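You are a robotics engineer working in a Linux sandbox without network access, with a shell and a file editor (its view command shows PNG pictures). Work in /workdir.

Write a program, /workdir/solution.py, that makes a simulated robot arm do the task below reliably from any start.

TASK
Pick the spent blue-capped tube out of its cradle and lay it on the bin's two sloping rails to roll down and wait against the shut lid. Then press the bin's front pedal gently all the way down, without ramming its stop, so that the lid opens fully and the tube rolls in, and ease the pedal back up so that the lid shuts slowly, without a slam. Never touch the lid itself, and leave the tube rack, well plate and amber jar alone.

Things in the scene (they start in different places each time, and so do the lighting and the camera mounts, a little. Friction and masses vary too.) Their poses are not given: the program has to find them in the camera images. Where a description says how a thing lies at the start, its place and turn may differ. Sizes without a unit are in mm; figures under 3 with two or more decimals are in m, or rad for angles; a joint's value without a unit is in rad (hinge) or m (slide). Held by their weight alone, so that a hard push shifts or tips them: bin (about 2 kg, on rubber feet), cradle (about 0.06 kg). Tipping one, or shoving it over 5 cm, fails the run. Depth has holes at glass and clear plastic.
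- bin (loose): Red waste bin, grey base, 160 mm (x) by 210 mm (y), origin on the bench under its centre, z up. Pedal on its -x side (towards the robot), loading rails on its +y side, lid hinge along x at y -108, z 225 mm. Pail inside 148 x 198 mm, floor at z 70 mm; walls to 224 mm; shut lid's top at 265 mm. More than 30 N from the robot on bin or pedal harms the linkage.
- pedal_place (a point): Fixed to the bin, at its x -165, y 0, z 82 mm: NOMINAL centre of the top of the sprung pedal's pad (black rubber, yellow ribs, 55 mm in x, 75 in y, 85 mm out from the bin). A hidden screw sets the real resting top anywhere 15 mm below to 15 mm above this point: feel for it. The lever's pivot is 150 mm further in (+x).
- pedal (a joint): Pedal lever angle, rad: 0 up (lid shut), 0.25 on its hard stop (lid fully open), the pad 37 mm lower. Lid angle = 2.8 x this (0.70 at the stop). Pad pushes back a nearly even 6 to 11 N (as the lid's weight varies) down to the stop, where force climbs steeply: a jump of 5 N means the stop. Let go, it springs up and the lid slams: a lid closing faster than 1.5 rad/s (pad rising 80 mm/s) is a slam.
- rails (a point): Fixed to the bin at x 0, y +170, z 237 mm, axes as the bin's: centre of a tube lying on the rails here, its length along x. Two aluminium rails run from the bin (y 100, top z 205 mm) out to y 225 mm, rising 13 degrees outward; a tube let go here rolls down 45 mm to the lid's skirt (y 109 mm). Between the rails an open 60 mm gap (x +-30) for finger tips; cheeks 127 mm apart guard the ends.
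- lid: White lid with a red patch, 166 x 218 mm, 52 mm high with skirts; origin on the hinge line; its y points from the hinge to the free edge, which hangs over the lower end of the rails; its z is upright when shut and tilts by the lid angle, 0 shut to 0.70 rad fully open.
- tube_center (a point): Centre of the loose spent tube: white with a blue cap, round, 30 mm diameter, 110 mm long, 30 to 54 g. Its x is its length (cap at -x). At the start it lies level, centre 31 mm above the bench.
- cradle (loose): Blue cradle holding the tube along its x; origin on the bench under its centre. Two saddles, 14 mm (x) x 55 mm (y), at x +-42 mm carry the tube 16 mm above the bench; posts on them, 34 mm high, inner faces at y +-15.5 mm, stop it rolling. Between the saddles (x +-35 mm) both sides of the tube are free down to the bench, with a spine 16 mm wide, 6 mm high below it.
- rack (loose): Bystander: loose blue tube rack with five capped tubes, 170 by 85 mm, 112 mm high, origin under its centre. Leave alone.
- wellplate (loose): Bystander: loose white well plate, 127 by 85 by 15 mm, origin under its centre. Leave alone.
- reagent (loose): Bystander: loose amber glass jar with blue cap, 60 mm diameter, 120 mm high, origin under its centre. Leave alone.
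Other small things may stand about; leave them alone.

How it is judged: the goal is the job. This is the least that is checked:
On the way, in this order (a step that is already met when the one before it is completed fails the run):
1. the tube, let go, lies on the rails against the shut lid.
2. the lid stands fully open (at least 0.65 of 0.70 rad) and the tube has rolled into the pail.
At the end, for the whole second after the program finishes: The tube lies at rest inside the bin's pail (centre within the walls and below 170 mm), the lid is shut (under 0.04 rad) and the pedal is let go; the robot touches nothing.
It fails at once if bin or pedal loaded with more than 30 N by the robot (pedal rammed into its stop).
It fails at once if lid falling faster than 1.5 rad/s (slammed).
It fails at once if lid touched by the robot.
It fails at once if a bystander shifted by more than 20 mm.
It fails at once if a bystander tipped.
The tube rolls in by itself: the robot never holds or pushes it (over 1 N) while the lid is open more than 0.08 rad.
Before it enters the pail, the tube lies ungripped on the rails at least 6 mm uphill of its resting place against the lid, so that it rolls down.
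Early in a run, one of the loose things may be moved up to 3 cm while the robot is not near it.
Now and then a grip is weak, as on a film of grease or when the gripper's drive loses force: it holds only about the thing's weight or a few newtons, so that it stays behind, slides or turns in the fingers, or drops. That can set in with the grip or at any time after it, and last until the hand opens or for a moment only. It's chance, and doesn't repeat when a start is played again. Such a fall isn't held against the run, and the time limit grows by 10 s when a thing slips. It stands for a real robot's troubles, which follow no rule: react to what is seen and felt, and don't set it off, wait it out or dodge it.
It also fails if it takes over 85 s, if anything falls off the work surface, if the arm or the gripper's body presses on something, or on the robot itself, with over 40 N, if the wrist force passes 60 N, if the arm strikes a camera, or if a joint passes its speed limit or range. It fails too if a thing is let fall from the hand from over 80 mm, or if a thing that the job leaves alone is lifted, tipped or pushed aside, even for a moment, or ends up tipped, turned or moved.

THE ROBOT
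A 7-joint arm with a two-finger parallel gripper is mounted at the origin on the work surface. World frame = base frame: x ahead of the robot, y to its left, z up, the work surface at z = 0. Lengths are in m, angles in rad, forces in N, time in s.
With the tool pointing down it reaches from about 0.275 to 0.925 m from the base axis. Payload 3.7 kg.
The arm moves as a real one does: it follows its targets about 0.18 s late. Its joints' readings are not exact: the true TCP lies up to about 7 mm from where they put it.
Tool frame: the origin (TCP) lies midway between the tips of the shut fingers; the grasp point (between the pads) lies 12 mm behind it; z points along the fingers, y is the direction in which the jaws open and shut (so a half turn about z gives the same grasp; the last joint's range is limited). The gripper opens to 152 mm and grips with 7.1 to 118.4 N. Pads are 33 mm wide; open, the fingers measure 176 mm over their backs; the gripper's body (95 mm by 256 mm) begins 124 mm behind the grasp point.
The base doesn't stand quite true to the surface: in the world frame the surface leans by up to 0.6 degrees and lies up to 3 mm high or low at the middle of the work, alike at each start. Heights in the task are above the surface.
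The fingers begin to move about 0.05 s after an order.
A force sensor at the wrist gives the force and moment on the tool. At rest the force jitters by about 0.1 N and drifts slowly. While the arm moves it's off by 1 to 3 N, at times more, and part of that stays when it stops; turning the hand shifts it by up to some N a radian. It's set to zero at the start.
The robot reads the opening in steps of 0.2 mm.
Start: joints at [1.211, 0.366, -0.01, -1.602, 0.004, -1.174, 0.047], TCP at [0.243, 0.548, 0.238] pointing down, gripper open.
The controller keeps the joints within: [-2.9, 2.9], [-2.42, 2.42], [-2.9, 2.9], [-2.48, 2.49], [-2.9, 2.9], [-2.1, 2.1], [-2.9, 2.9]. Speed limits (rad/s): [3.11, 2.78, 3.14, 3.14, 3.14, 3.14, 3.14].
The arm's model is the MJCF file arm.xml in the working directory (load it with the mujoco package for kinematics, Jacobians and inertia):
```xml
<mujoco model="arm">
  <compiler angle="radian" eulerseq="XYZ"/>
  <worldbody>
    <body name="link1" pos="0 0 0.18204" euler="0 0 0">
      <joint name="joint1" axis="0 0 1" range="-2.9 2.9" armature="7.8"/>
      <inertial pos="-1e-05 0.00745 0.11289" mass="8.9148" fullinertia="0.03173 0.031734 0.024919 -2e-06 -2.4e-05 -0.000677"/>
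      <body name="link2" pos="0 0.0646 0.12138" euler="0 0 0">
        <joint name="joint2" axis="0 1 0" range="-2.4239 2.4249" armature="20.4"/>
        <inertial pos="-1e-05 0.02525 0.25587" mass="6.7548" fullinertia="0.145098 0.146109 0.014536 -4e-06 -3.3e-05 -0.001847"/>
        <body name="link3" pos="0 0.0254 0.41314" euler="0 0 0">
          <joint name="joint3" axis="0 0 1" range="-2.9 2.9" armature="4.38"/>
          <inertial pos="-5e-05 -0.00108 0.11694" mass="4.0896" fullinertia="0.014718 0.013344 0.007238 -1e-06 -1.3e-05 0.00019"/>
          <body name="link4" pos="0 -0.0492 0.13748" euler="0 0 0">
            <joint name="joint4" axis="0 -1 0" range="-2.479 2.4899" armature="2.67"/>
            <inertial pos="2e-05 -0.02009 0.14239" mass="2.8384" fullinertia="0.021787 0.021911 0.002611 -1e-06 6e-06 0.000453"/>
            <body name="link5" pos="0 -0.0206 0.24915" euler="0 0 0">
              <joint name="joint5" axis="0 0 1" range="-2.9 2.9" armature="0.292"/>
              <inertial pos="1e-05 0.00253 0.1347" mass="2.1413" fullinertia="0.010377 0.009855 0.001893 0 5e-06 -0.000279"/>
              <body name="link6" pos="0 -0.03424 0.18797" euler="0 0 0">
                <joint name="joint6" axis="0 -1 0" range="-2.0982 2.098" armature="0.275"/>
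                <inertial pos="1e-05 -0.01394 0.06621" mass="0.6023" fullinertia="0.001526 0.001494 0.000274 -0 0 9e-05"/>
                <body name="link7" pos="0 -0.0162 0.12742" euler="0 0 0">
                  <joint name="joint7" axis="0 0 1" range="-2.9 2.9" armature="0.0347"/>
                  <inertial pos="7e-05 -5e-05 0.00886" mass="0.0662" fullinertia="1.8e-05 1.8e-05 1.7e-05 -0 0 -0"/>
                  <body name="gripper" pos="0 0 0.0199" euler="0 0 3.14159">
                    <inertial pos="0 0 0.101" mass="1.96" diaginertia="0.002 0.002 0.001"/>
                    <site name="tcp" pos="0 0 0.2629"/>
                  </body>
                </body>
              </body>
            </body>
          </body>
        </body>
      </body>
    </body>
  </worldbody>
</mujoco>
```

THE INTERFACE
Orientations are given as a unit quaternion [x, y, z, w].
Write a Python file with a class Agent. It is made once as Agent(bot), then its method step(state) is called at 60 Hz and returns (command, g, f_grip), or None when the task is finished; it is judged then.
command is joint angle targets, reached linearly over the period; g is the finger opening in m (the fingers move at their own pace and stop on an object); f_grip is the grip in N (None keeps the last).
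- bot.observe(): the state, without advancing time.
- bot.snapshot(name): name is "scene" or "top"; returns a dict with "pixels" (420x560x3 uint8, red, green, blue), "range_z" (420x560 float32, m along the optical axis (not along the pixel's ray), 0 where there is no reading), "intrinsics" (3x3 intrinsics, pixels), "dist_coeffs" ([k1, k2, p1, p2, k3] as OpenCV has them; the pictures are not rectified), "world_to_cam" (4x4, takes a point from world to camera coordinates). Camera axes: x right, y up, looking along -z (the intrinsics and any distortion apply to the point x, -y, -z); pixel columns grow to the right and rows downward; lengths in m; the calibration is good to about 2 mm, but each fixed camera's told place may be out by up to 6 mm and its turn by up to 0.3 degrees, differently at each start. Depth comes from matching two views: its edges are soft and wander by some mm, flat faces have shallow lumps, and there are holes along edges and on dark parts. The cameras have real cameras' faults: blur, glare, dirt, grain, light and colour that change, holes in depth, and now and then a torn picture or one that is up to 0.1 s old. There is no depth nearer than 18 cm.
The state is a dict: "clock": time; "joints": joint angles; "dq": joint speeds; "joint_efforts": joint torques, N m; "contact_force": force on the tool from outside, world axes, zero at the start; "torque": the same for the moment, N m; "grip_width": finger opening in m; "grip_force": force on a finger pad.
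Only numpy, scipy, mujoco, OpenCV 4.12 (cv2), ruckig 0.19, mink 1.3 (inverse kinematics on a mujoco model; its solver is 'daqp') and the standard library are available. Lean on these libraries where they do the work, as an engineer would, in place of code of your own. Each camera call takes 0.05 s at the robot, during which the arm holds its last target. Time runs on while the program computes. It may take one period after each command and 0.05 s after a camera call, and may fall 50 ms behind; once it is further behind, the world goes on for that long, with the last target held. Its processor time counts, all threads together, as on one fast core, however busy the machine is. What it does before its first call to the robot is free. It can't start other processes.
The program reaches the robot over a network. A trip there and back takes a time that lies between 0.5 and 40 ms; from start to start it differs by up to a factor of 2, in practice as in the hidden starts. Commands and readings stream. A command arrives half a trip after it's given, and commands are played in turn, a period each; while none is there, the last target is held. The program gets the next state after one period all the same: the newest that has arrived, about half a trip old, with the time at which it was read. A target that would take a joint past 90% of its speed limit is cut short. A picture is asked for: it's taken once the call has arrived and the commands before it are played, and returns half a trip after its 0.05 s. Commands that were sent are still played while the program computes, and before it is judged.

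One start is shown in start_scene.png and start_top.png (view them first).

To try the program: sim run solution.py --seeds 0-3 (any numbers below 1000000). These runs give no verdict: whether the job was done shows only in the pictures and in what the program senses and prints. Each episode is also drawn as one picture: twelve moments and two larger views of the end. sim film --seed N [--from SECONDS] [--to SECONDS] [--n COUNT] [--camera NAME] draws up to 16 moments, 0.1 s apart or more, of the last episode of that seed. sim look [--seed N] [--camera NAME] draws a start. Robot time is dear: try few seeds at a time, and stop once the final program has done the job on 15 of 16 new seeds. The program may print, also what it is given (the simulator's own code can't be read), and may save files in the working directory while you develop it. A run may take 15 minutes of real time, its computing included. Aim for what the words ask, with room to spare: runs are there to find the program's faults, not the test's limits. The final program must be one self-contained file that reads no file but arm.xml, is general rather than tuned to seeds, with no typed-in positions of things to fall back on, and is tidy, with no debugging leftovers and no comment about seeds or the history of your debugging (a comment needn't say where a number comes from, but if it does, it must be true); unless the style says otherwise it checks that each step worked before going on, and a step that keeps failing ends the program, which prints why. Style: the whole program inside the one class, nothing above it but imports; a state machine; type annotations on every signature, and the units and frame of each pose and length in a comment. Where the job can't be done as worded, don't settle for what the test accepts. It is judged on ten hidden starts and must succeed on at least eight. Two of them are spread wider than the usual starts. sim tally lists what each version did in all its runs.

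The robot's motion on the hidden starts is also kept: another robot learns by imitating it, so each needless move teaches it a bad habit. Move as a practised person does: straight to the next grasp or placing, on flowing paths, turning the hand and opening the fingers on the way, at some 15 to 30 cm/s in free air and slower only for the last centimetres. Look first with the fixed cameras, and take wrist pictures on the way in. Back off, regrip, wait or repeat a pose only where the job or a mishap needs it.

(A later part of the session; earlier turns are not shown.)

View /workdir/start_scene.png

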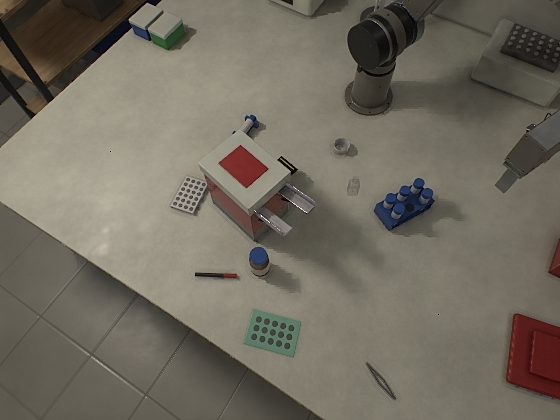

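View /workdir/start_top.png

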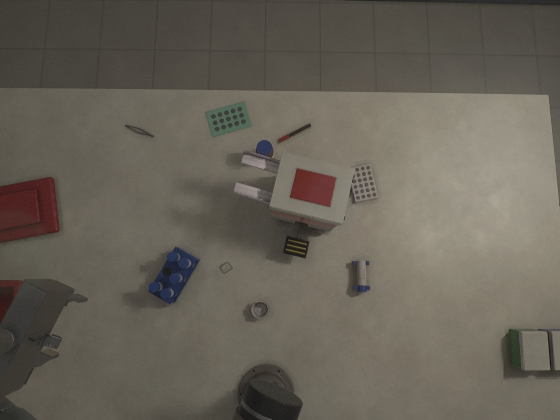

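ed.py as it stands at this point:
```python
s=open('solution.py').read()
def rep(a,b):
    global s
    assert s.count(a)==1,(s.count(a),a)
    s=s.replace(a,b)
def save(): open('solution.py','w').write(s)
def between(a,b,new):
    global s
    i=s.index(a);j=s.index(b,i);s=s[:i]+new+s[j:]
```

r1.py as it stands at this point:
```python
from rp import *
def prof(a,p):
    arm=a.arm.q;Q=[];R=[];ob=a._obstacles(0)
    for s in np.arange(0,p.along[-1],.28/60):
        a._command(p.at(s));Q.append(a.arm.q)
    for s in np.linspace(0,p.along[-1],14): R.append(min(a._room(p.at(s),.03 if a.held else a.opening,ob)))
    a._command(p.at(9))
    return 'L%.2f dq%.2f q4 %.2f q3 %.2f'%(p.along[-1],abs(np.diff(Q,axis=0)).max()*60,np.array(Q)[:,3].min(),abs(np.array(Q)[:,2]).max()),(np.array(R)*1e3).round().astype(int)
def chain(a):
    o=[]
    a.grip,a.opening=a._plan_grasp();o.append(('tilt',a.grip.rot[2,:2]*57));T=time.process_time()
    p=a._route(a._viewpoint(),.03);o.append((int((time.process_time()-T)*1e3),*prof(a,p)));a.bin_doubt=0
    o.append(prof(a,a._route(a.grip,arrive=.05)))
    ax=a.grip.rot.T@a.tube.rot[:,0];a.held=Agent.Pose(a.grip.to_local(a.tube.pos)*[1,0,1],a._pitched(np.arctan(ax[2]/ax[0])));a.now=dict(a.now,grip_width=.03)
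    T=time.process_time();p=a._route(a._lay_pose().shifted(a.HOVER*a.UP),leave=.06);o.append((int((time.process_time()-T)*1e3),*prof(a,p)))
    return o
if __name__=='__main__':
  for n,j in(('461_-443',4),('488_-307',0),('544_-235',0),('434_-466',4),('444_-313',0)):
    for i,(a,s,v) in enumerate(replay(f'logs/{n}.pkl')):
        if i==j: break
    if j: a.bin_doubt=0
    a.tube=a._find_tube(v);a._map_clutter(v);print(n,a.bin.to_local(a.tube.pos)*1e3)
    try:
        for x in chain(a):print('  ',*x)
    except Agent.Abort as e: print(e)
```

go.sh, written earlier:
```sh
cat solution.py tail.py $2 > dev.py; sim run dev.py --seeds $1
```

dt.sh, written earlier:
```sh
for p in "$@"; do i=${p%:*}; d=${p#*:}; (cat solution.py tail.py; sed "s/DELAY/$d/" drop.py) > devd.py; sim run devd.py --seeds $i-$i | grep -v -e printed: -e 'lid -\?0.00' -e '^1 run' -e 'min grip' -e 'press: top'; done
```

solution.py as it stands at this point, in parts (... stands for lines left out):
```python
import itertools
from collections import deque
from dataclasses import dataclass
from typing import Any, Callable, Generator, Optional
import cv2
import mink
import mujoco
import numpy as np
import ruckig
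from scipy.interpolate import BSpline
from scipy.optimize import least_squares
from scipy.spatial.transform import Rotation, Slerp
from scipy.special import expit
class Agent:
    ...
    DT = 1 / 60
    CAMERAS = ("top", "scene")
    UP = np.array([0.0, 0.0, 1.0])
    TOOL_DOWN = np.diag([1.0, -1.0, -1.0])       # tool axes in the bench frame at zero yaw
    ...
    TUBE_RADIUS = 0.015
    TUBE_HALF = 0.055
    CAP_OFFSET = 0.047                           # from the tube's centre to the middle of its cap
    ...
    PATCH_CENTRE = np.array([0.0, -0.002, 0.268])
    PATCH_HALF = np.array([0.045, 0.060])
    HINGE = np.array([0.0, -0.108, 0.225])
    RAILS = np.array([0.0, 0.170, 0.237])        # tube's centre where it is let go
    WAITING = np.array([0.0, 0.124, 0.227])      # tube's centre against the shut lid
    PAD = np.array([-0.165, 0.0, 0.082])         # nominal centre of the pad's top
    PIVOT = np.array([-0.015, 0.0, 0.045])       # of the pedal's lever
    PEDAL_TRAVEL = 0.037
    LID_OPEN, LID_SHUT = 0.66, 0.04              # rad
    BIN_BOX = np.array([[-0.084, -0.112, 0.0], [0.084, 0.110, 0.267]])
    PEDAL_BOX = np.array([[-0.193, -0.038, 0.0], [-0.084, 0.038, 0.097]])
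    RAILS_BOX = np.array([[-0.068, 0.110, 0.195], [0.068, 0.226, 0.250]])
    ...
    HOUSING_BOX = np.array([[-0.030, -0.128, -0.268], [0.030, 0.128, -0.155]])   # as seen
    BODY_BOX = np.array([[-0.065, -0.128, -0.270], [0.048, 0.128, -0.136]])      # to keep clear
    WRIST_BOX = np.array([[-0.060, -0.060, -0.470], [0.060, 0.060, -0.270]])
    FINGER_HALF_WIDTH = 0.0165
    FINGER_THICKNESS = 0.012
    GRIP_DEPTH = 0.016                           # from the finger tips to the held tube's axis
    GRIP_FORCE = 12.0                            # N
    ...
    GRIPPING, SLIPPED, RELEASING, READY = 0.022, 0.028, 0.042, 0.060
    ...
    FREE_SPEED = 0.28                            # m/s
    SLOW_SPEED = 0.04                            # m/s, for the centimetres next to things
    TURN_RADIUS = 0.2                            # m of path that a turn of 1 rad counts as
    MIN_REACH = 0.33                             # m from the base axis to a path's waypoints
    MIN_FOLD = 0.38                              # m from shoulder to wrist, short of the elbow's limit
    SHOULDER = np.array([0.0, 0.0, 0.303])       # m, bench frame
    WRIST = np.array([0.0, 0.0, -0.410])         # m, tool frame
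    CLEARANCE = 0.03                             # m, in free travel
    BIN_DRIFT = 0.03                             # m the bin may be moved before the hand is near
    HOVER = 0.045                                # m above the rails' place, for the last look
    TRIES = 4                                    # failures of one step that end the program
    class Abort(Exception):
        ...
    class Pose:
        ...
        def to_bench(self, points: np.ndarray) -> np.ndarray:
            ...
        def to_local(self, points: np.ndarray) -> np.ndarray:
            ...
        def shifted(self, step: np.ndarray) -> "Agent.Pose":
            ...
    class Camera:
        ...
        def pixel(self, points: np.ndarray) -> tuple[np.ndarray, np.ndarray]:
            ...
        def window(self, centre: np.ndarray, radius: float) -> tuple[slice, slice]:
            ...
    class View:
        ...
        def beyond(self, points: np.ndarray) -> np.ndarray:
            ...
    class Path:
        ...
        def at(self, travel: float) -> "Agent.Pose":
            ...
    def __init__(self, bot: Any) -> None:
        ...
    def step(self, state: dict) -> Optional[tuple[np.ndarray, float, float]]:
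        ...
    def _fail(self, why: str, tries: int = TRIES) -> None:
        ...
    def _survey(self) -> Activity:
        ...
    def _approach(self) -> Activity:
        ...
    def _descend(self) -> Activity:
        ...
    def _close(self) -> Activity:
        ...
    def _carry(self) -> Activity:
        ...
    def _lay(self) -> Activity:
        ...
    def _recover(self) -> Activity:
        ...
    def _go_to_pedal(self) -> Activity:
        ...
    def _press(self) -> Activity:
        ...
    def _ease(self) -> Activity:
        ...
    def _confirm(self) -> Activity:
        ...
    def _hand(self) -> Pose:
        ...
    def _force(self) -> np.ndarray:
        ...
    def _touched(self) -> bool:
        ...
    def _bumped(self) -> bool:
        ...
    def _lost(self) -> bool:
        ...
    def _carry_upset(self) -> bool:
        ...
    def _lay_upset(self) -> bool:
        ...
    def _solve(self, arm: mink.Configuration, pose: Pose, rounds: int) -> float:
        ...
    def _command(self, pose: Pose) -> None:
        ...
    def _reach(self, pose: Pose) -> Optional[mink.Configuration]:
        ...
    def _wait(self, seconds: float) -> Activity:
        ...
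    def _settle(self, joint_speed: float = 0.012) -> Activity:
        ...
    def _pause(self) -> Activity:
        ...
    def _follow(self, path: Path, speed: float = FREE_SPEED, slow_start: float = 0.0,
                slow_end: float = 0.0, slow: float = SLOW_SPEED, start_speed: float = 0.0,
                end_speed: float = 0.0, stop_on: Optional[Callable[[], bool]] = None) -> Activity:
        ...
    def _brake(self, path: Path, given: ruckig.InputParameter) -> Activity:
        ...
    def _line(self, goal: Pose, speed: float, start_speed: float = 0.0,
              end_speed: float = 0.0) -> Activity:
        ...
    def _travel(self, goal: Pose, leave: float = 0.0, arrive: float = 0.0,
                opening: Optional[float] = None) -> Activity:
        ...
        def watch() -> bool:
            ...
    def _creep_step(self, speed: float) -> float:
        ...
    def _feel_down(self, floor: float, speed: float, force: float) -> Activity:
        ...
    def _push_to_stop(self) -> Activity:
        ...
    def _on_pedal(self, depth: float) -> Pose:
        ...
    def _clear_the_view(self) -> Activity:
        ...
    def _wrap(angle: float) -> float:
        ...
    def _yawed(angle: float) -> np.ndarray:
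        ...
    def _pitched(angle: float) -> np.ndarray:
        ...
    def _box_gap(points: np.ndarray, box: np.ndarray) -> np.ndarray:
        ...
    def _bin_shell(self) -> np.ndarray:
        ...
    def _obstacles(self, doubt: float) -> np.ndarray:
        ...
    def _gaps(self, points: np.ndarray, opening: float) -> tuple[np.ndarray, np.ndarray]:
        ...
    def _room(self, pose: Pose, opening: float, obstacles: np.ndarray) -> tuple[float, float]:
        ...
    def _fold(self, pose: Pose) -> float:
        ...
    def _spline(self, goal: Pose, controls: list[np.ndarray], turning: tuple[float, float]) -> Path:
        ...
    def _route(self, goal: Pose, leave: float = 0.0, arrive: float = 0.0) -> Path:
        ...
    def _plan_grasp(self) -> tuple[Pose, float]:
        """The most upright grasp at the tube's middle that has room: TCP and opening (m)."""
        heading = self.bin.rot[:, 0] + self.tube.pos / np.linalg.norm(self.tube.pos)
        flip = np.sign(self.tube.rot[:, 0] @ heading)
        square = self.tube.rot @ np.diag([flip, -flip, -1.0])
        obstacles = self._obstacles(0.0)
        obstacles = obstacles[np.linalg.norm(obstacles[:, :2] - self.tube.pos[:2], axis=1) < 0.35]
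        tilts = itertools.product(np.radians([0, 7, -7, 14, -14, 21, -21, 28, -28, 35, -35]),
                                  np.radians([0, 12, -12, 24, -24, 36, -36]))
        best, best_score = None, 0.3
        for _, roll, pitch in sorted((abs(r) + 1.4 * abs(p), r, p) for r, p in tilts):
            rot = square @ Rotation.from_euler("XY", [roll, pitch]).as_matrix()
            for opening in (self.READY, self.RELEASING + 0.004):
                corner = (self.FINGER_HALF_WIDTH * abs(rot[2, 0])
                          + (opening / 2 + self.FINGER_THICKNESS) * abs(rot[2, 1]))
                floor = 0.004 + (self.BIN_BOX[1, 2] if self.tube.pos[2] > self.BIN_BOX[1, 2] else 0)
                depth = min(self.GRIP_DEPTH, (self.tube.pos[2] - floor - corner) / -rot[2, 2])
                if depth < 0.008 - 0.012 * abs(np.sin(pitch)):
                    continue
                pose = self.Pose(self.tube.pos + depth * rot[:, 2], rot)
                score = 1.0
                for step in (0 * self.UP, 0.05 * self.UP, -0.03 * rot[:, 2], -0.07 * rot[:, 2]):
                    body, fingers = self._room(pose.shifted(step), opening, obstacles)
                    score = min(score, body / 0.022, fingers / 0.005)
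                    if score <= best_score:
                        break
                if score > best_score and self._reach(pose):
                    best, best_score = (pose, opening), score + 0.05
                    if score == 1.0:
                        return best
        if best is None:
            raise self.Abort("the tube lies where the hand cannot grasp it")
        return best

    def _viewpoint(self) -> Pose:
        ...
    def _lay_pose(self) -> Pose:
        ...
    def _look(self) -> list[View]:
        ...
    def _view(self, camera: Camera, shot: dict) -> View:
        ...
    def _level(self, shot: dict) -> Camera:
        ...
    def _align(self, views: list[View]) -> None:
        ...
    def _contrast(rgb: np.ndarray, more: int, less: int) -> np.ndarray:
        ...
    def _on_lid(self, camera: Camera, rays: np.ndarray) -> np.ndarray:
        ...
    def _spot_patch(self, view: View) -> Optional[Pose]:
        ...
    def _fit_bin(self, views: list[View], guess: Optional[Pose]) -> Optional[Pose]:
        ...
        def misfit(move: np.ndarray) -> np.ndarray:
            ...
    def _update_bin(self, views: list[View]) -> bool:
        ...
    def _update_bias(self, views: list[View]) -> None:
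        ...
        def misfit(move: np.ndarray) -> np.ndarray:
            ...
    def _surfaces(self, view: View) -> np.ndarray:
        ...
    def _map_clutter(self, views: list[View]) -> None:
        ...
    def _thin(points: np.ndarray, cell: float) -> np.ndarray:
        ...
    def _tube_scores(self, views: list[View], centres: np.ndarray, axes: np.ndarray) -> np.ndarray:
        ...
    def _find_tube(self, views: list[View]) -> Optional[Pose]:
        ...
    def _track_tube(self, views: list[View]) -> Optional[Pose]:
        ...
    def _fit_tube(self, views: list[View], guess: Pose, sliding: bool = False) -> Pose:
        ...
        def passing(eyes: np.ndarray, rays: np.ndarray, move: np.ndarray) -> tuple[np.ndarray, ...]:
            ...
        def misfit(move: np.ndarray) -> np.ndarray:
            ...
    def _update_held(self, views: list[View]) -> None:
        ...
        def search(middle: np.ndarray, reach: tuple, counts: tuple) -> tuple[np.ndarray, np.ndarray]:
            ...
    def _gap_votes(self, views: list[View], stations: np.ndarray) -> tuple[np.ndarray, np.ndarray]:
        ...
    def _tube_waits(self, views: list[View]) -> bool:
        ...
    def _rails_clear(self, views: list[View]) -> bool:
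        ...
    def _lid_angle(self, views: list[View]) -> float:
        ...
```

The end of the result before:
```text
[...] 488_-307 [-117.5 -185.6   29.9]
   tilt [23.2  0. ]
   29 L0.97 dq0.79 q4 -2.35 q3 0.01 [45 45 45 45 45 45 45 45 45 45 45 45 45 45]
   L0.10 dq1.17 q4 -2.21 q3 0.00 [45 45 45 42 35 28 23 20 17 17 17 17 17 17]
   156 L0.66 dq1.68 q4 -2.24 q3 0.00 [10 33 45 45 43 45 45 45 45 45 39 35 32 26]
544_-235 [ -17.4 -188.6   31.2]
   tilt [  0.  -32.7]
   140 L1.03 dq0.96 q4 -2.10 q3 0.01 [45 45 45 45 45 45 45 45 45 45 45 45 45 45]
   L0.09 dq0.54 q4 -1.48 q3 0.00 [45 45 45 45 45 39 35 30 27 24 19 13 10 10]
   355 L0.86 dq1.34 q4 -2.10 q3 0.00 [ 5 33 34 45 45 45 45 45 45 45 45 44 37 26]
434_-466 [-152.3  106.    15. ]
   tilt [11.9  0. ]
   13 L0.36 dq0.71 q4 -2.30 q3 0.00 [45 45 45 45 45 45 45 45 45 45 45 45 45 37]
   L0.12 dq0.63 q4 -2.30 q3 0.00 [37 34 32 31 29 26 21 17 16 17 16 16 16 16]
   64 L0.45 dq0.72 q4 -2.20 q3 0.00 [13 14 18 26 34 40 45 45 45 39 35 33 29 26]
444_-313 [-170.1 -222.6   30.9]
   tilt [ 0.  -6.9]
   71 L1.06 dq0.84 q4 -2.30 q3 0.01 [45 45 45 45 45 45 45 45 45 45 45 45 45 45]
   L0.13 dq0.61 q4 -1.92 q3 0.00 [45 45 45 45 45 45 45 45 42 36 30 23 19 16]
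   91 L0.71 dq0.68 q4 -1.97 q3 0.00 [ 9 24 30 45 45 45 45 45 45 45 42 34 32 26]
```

```bash
cd /workdir; python - <<'E'
from ed import *
rep('''        tilts = itertools.product(np.radians([0, 7, -7, 14, -14, 21, -21, 28, -28, 35, -35]),
                                  np.radians([0, 12, -12, 24, -24, 36, -36]))
''','''        choices = itertools.product(np.radians([0, 7, -7, 14, -14, 21, -21, 28, -28, 35, -35]),
                                    np.radians([0, 12, -12, 24, -24, 36, -36]), (0.0, 0.024, -0.024))
''')
rep('''        for _, roll, pitch in sorted((abs(r) + 1.4 * abs(p), r, p) for r, p in tilts):
''','''        for _, roll, pitch, slide in sorted((abs(r) + 1.4 * abs(p) + 40 * abs(s), r, p, s)
                                            for r, p, s in choices):
            spot = self.tube.pos + slide * square[:, 0]
''')
rep("(self.tube.pos[2] - floor - corner)","(spot[2] - floor - corner)")
rep("self.Pose(self.tube.pos + depth * rot[:, 2], rot)","self.Pose(spot + depth * rot[:, 2], rot)")
rep("The most upright grasp at the tube's middle that has room","The most upright and central grasp that has room")
save()
E
cat > st.py <<'E'
from r1 import *
rng=np.random.default_rng(int(sys.argv[1]));d=load(0);n=0
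while n<40:
    a=mk(d,0);a._look()
    a.bin=Agent.Pose(np.r_[rng.uniform(.54,.74),rng.uniform(-.2,.2),0],a._yawed(np.radians(rng.uniform(-25,25))))
    a.tube=Agent.Pose(np.r_[rng.uniform(.29,.64),rng.uniform(-.56,-.17),.031],a._yawed(np.radians(rng.uniform(-85,85))))
    L=a.bin.to_local(a.tube.pos)
    if min(a._box_gap(L,a.BIN_BOX),a._box_gap(L,a.PEDAL_BOX))<.075: continue
    n+=1
    a.clutter=np.vstack([a.tube.to_bench(np.array([(x,y,z) for x in(-.049,-.035,.035,.049) for y in(-.028,.028) for z in(0,-.015)])),[(x,y,.112) for x in np.arange(.32,.5,.02) for y in np.arange(.28,.42,.02)]])
    try:
        o=chain(a);a.held=None;a.opening=.042;a._command(a.target.shifted(-.045*a.UP));[a._command(a.target) for _ in range(9)]
        h=Agent.Pose(a.bin.to_bench(np.array([-.1815,0,.1])),a.bin.rot@a.TOOL_DOWN);o.append(prof(a,a._route(h,.06,.04)));[a._command(a.target.shifted(-.003*a.UP)) for _ in range(24)]
        txt=[x for y in o for x in y if isinstance(x,str) and x[0]=='L']
        dq=max(float(t.split()[1][2:]) for t in txt);q3=max(float(t.split()[5]) for t in txt)
        mins=[int(y[-1][2:-2].min()) for y in o[1:]]
        if dq>1.3 or q3>.05 or min(mins[0],mins[2])<20 or max(o[1][0],o[3][0])>400 or a.arm.q[3]<-2.42 or mins[3]<12: print(a.bin.pos[:2]*1e3,'%.0f'%yaw(a.bin),a.tube.pos[:2]*1e3,'%.0f'%yaw(a.tube),o[0],'dq',dq,'q3',q3,mins,o[1][0],o[3][0],[t.split()[0] for t in txt],a.arm.q[3].round(2))
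    except Agent.Abort as e: print('ABORT',e,a.bin.pos*1e3,L*1e3,yaw(a.tube)-yaw(a.bin))
E
export OMP_NUM_THREADS=1 OPENBLAS_NUM_THREADS=1; python r1.py | head -6; for i in 1 2 3; do python st.py $i > s$i.txt & done; wait; cat s?.txt
```

```text
461_-443 [-109.  -104.2   15. ]
the tube lies where the hand cannot grasp it
488_-307 [-117.5 -185.6   29.9]
   tilt [23.2  0. ]
   30 L0.97 dq0.79 q4 -2.35 q3 0.01 [45 45 45 45 45 45 45 45 45 45 45 45 45 45]
   L0.10 dq1.17 q4 -2.21 q3 0.00 [45 45 45 42 35 28 23 20 17 17 17 17 17 17]
[687.4 152.9] -19 [ 358.5 -534.4] 56 ('tilt', array([0., 0.])) dq 2.2 q3 2.1 [45, 19, 45, 29] 11 83 ['L1.28', 'L0.09', 'L1.21', 'L0.44'] -1.92
[582.8 143.5] -19 [ 393.9 -367.8] 59 ('tilt', array([0., 0.])) dq 2.2 q3 2.86 [45, 19, 42, 29] 11 73 ['L1.15', 'L0.09', 'L1.04', 'L0.44'] -2.44
[647.3 174.8] -19 [ 435.3 -299.4] 65 ('tilt', array([0., 0.])) dq 2.2 q3 2.83 [45, 19, 43, 29] 11 64 ['L1.12', 'L0.09', 'L1.00', 'L0.44'] -2.14
```

```bash
cd /workdir; python - <<'E'
from ed import *
rep('''        heading = self.bin.rot[:, 0] + self.tube.pos / np.linalg.norm(self.tube.pos)
        flip = np.sign(self.tube.rot[:, 0] @ heading)
''','''        flip = np.copysign(1.0, self.tube.rot[0, 0])     # tool x ahead keeps the last joint in range
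''')
save()
E
export OMP_NUM_THREADS=1 OPENBLAS_NUM_THREADS=1; for i in 1 2 3 4; do (python st.py $i; python st.py 1$i) > s$i.txt & done; wait; cat s?.txt; sh dt.sh 26:2.0 30:0.25; sh go.sh 28-28
```

```text
[577.6 -43. ] -13 [ 584.4 -407.9] 81 ('tilt', array([0., 0.])) dq 1.31 q3 0.01 [45, 19, 45, 29] 73 91 ['L1.13', 'L0.09', 'L1.00', 'L0.44'] -2.29
[ 549.2 -130.1] -15 [ 477.9 -384.1] 78 ('tilt', array([0., 0.])) dq 1.32 q3 0.01 [45, 18, 39, 29] 69 91 ['L1.07', 'L0.10', 'L0.86', 'L0.44'] -2.33
seed 26: ran (38.07 s, 0.91 s of it while the program computed)
  peaks (forces smoothed over 0.04 s; joint_speed as a share of its limit): {'wrist_N': 15.61, 'joint_speed': 0.26}
    survey tube (array([ 434.6, -466.2,   30. ]), array([-0.5,  0. ]))
    logs/434_-466.pkl
    DROP at [-205.6 -244.4  218.7]
    9.7 s, carry: the tube slipped from the fingers
    survey tube None
    10.4 s, survey: the tube is not in sight
    survey tube (array([498.2,  95.8,  15. ]), array([18.4,  0. ]))
    13.1 s, survey: the tube has moved; waiting for it to lie still
    survey tube (array([499.2,  96.2,  15.2]), array([9.6, 0. ]))
    tilt [11.9  0. ] 0.046
    tilt [11.9  0. ] 0.046
    held [23.5 -0.  -3. ] [21.4  0.  -3. ] pitch 0.21 w 30.8
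    touchdown dz -7.2 [-0.7 -0.2  2.1]
    lid 0.691 clear True
    lid -0.011 clear True
    Done: the tube has rolled into the bin and the lid is shut.
    approach 0.0 | descend 5.1 | close 6.9 | carry 7.2 | recover 10.0 | survey 10.3 | approach 13.5 | descend 15.9 | close 18.4 | carry 18.6 | lay 21.7 | go_to_pedal 25.1 | press 27.4 | ease 33.0 | confirm 36.3 | done 36.6
seed 26 drawn, picture: /workdir/pics/film_47_26.png
seed 30: ran (26.47 s, 0.35 s of it while the program computed)
  peaks (forces smoothed over 0.04 s; joint_speed as a share of its limit): {'wrist_N': 16.33, 'joint_speed': 0.23}
    survey tube (array([ 453.3, -392.9,   31.2]), array([-18.4,   0. ]))
    logs/453_-392.pkl
    DROP at [-270.5 -448.7   15.3]
    held [  0.   0. -16.] [ 4.6  0.  -6. ] pitch 0.02 w 29.7
    touchdown dz -0.3 [-0.2 -0.4  1.8]
    lid 0.706 clear True
    Done: the tube has rolled into the bin and the lid is shut.
    approach 0.0 | descend 4.8 | close 6.6 | carry 7.0 | lay 10.9 | go_to_pedal 13.6 | press 16.1 | ease 21.5 | confirm 24.7 | done 25.0
seed 30 drawn, picture: /workdir/pics/film_48_30.png
seed 28: ran (26.53 s, 0.68 s of it while the program computed)
  peaks (forces smoothed over 0.04 s; joint_speed as a share of its limit): {'wrist_N': 16.55, 'joint_speed': 0.38}
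  printed:
    survey tube (array([ 544.3, -235.3,   31.2]), array([-1.,  0.]))
    tilt [  0.  -32.7] 0.046
    tilt [  0.  -26.8] 0.06
    logs/544_-235.pkl
    held [ 0.  -0.  -8.5] [-0.4  0.  -9.3] pitch -0.00 w 29.9
    touchdown dz 0.4 [ 0.2 -0.3  1.6]
    lid 0.701 clear True
    lid 0.003 clear True
    Done: the tube has rolled into the bin and the lid is shut.
    approach 0.0 | descend 5.1 | close 7.0 | carry 7.3 | lay 11.2 | go_to_pedal 13.7 | press 16.3 | ease 21.5 | confirm 24.8 | done 25.1
    press: top seen 68.8 felt 63.6 depth 38.7 Fmax 16.6
    min grip 11.88066154718399
seed 28 drawn, picture: /workdir/pics/film_49_28.png
1 run
```

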